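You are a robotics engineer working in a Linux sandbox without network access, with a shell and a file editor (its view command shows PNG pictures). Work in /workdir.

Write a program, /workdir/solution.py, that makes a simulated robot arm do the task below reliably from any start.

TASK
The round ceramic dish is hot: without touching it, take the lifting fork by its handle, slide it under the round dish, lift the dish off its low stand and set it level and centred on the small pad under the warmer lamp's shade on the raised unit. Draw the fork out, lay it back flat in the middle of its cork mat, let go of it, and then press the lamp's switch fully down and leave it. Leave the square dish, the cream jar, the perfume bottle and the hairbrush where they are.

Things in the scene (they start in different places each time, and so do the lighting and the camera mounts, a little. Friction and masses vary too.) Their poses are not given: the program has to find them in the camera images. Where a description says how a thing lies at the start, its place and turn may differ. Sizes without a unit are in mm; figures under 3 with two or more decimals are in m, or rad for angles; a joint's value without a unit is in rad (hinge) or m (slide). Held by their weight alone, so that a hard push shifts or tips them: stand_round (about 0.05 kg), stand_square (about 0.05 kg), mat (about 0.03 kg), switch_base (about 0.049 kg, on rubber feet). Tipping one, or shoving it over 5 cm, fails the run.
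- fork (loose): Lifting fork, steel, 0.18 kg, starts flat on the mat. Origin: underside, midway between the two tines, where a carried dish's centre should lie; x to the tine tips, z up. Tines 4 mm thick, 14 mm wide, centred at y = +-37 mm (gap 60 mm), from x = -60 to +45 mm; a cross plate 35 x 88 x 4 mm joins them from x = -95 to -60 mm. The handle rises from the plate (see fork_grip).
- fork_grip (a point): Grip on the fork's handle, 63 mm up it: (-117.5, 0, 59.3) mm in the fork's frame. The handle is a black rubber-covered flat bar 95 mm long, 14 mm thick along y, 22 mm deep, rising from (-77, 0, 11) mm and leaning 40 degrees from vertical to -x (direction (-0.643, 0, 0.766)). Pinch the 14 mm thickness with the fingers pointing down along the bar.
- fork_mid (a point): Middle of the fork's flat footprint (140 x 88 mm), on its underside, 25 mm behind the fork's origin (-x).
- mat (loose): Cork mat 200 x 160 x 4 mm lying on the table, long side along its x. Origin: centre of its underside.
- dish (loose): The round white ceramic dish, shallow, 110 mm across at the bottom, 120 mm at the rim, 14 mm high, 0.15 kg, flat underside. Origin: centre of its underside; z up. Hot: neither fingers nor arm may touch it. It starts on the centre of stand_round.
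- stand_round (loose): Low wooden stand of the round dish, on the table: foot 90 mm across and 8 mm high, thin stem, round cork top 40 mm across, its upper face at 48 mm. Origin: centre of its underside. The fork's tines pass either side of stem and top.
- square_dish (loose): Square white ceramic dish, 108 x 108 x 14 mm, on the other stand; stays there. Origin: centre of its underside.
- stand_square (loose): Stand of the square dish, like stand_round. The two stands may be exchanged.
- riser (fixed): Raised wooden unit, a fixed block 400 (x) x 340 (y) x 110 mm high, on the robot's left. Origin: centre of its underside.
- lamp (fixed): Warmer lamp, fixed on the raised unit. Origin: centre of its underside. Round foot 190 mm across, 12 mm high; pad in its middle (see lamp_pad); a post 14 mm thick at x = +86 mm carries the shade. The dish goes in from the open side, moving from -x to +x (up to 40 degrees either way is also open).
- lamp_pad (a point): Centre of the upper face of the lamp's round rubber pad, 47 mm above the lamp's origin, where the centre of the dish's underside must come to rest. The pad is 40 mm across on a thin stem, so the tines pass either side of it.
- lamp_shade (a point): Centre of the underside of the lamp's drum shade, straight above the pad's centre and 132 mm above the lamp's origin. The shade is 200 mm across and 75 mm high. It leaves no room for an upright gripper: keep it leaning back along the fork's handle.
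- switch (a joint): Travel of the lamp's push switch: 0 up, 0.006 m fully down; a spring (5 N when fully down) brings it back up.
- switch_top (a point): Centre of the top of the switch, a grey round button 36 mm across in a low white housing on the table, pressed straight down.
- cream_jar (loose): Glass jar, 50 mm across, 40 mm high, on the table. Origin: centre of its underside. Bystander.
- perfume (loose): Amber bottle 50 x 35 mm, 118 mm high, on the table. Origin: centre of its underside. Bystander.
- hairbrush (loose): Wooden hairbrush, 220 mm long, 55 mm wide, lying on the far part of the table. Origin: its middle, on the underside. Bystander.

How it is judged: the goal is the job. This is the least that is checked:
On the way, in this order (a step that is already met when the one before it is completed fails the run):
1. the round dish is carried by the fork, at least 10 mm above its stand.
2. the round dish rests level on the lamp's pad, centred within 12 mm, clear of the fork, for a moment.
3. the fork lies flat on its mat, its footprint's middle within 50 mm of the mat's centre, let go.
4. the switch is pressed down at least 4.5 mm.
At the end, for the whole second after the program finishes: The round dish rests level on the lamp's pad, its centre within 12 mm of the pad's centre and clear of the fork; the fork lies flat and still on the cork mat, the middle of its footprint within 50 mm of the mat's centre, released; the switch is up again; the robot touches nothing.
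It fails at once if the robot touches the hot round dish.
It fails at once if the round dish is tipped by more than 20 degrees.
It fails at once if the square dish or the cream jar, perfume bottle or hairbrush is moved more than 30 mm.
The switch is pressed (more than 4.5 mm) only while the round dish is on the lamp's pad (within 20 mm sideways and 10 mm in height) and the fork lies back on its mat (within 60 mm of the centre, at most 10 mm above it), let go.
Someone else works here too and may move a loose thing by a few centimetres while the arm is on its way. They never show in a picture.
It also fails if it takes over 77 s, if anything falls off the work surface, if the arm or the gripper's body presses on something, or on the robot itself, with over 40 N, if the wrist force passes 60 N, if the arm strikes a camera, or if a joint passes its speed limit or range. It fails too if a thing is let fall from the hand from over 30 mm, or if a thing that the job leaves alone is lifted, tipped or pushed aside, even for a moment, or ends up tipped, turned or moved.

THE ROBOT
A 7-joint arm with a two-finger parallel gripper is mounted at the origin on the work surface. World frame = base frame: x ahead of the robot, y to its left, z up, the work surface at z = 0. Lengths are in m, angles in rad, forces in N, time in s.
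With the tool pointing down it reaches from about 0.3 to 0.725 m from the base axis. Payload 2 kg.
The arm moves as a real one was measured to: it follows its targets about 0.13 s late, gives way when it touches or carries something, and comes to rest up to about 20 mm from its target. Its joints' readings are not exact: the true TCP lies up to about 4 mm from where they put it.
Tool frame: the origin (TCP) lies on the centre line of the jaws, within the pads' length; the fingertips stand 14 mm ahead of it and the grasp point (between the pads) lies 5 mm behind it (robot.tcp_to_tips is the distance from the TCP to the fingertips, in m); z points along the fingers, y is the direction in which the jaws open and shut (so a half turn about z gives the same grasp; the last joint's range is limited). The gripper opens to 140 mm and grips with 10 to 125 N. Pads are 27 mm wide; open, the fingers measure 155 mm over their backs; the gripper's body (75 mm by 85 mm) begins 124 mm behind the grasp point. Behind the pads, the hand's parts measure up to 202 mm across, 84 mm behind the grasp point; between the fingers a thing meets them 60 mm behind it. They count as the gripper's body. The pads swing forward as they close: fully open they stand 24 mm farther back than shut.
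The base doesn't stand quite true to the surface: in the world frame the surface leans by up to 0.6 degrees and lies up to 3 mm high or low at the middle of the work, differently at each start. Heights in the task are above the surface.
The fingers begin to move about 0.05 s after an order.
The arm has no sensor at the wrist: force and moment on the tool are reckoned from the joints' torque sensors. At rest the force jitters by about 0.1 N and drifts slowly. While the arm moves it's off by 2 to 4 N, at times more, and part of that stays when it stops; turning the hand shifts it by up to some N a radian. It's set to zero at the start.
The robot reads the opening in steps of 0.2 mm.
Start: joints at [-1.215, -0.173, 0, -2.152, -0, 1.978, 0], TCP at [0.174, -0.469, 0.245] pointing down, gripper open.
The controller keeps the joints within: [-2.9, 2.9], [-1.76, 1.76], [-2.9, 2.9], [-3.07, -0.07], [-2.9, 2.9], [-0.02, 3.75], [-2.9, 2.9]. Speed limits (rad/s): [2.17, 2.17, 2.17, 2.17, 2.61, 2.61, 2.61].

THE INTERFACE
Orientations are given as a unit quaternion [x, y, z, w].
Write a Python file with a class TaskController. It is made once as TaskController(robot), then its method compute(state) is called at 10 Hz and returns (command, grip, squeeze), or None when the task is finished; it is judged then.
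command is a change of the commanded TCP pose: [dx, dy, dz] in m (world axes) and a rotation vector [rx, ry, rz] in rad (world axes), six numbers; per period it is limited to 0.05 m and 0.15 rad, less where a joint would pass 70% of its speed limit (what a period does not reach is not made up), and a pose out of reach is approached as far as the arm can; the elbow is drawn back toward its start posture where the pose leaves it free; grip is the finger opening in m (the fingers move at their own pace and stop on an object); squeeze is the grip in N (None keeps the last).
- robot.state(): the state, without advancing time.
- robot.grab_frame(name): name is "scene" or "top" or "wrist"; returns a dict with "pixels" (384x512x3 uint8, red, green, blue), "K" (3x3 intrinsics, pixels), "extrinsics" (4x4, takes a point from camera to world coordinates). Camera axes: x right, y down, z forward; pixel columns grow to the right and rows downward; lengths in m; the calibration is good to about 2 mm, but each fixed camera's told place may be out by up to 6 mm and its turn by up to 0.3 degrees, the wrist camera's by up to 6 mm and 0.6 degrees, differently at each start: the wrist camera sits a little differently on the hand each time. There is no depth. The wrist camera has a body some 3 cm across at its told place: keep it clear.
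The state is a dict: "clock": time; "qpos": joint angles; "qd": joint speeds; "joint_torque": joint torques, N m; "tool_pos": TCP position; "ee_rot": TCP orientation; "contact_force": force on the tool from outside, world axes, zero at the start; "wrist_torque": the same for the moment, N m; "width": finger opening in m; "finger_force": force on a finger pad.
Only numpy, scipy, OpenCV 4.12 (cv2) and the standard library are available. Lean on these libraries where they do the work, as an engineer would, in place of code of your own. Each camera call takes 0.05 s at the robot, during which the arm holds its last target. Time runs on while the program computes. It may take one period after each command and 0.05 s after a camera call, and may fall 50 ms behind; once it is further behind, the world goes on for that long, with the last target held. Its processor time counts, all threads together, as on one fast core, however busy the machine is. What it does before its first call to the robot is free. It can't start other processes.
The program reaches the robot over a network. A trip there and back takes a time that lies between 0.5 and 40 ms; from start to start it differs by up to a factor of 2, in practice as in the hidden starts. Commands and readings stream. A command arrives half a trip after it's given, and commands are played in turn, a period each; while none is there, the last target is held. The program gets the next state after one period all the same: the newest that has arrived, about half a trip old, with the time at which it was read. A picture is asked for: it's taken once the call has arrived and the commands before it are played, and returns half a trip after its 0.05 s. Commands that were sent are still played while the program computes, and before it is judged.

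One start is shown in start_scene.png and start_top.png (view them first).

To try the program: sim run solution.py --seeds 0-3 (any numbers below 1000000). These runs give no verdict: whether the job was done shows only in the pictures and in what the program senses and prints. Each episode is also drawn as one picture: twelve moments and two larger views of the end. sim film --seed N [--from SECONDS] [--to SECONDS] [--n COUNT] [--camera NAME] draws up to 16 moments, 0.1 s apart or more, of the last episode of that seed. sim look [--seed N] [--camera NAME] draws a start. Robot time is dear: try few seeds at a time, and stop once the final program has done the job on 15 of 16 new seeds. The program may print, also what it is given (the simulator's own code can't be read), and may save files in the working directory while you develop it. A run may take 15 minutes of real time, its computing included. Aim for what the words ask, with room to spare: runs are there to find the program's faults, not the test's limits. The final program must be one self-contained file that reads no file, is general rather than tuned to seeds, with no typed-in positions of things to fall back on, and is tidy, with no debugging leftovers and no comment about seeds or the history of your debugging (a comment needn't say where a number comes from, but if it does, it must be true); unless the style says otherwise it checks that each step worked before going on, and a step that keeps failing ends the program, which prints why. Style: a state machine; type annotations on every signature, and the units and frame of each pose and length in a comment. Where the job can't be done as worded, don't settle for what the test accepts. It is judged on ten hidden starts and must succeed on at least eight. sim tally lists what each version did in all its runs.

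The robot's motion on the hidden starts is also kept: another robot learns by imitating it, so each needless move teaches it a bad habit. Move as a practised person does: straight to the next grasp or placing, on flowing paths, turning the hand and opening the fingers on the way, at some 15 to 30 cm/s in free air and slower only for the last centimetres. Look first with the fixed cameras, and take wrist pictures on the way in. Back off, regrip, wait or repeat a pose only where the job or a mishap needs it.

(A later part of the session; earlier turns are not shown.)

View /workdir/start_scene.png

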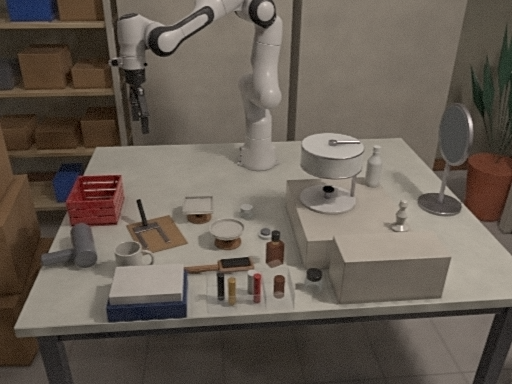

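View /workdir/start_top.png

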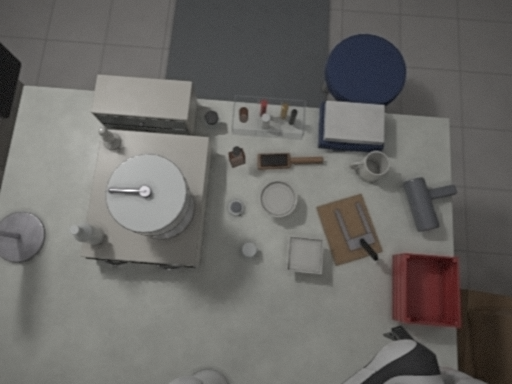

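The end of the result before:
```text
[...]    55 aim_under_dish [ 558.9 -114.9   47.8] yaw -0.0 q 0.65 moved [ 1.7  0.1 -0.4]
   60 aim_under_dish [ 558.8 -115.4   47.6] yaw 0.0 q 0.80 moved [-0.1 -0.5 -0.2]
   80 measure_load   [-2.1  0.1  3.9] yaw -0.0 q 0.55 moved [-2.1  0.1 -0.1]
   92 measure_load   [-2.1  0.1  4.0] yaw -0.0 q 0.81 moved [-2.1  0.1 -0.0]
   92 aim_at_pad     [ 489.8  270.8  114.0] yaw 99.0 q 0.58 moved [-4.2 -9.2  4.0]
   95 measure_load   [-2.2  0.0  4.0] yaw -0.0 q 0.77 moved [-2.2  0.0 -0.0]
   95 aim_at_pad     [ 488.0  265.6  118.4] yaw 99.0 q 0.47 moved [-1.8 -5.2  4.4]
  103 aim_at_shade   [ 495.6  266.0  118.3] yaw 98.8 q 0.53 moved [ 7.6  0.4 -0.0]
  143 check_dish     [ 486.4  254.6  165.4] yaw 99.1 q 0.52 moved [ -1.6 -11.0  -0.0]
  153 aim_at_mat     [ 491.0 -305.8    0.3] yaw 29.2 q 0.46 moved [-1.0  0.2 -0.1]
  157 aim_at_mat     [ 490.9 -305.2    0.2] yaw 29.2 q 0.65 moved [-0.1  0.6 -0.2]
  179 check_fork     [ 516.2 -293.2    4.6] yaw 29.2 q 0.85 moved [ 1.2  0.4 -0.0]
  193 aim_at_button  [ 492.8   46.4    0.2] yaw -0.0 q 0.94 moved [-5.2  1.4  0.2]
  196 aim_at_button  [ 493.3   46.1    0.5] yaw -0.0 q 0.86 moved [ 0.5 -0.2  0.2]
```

View /workdir/pics/loc4.png

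View /workdir/pics/film_26_4.png

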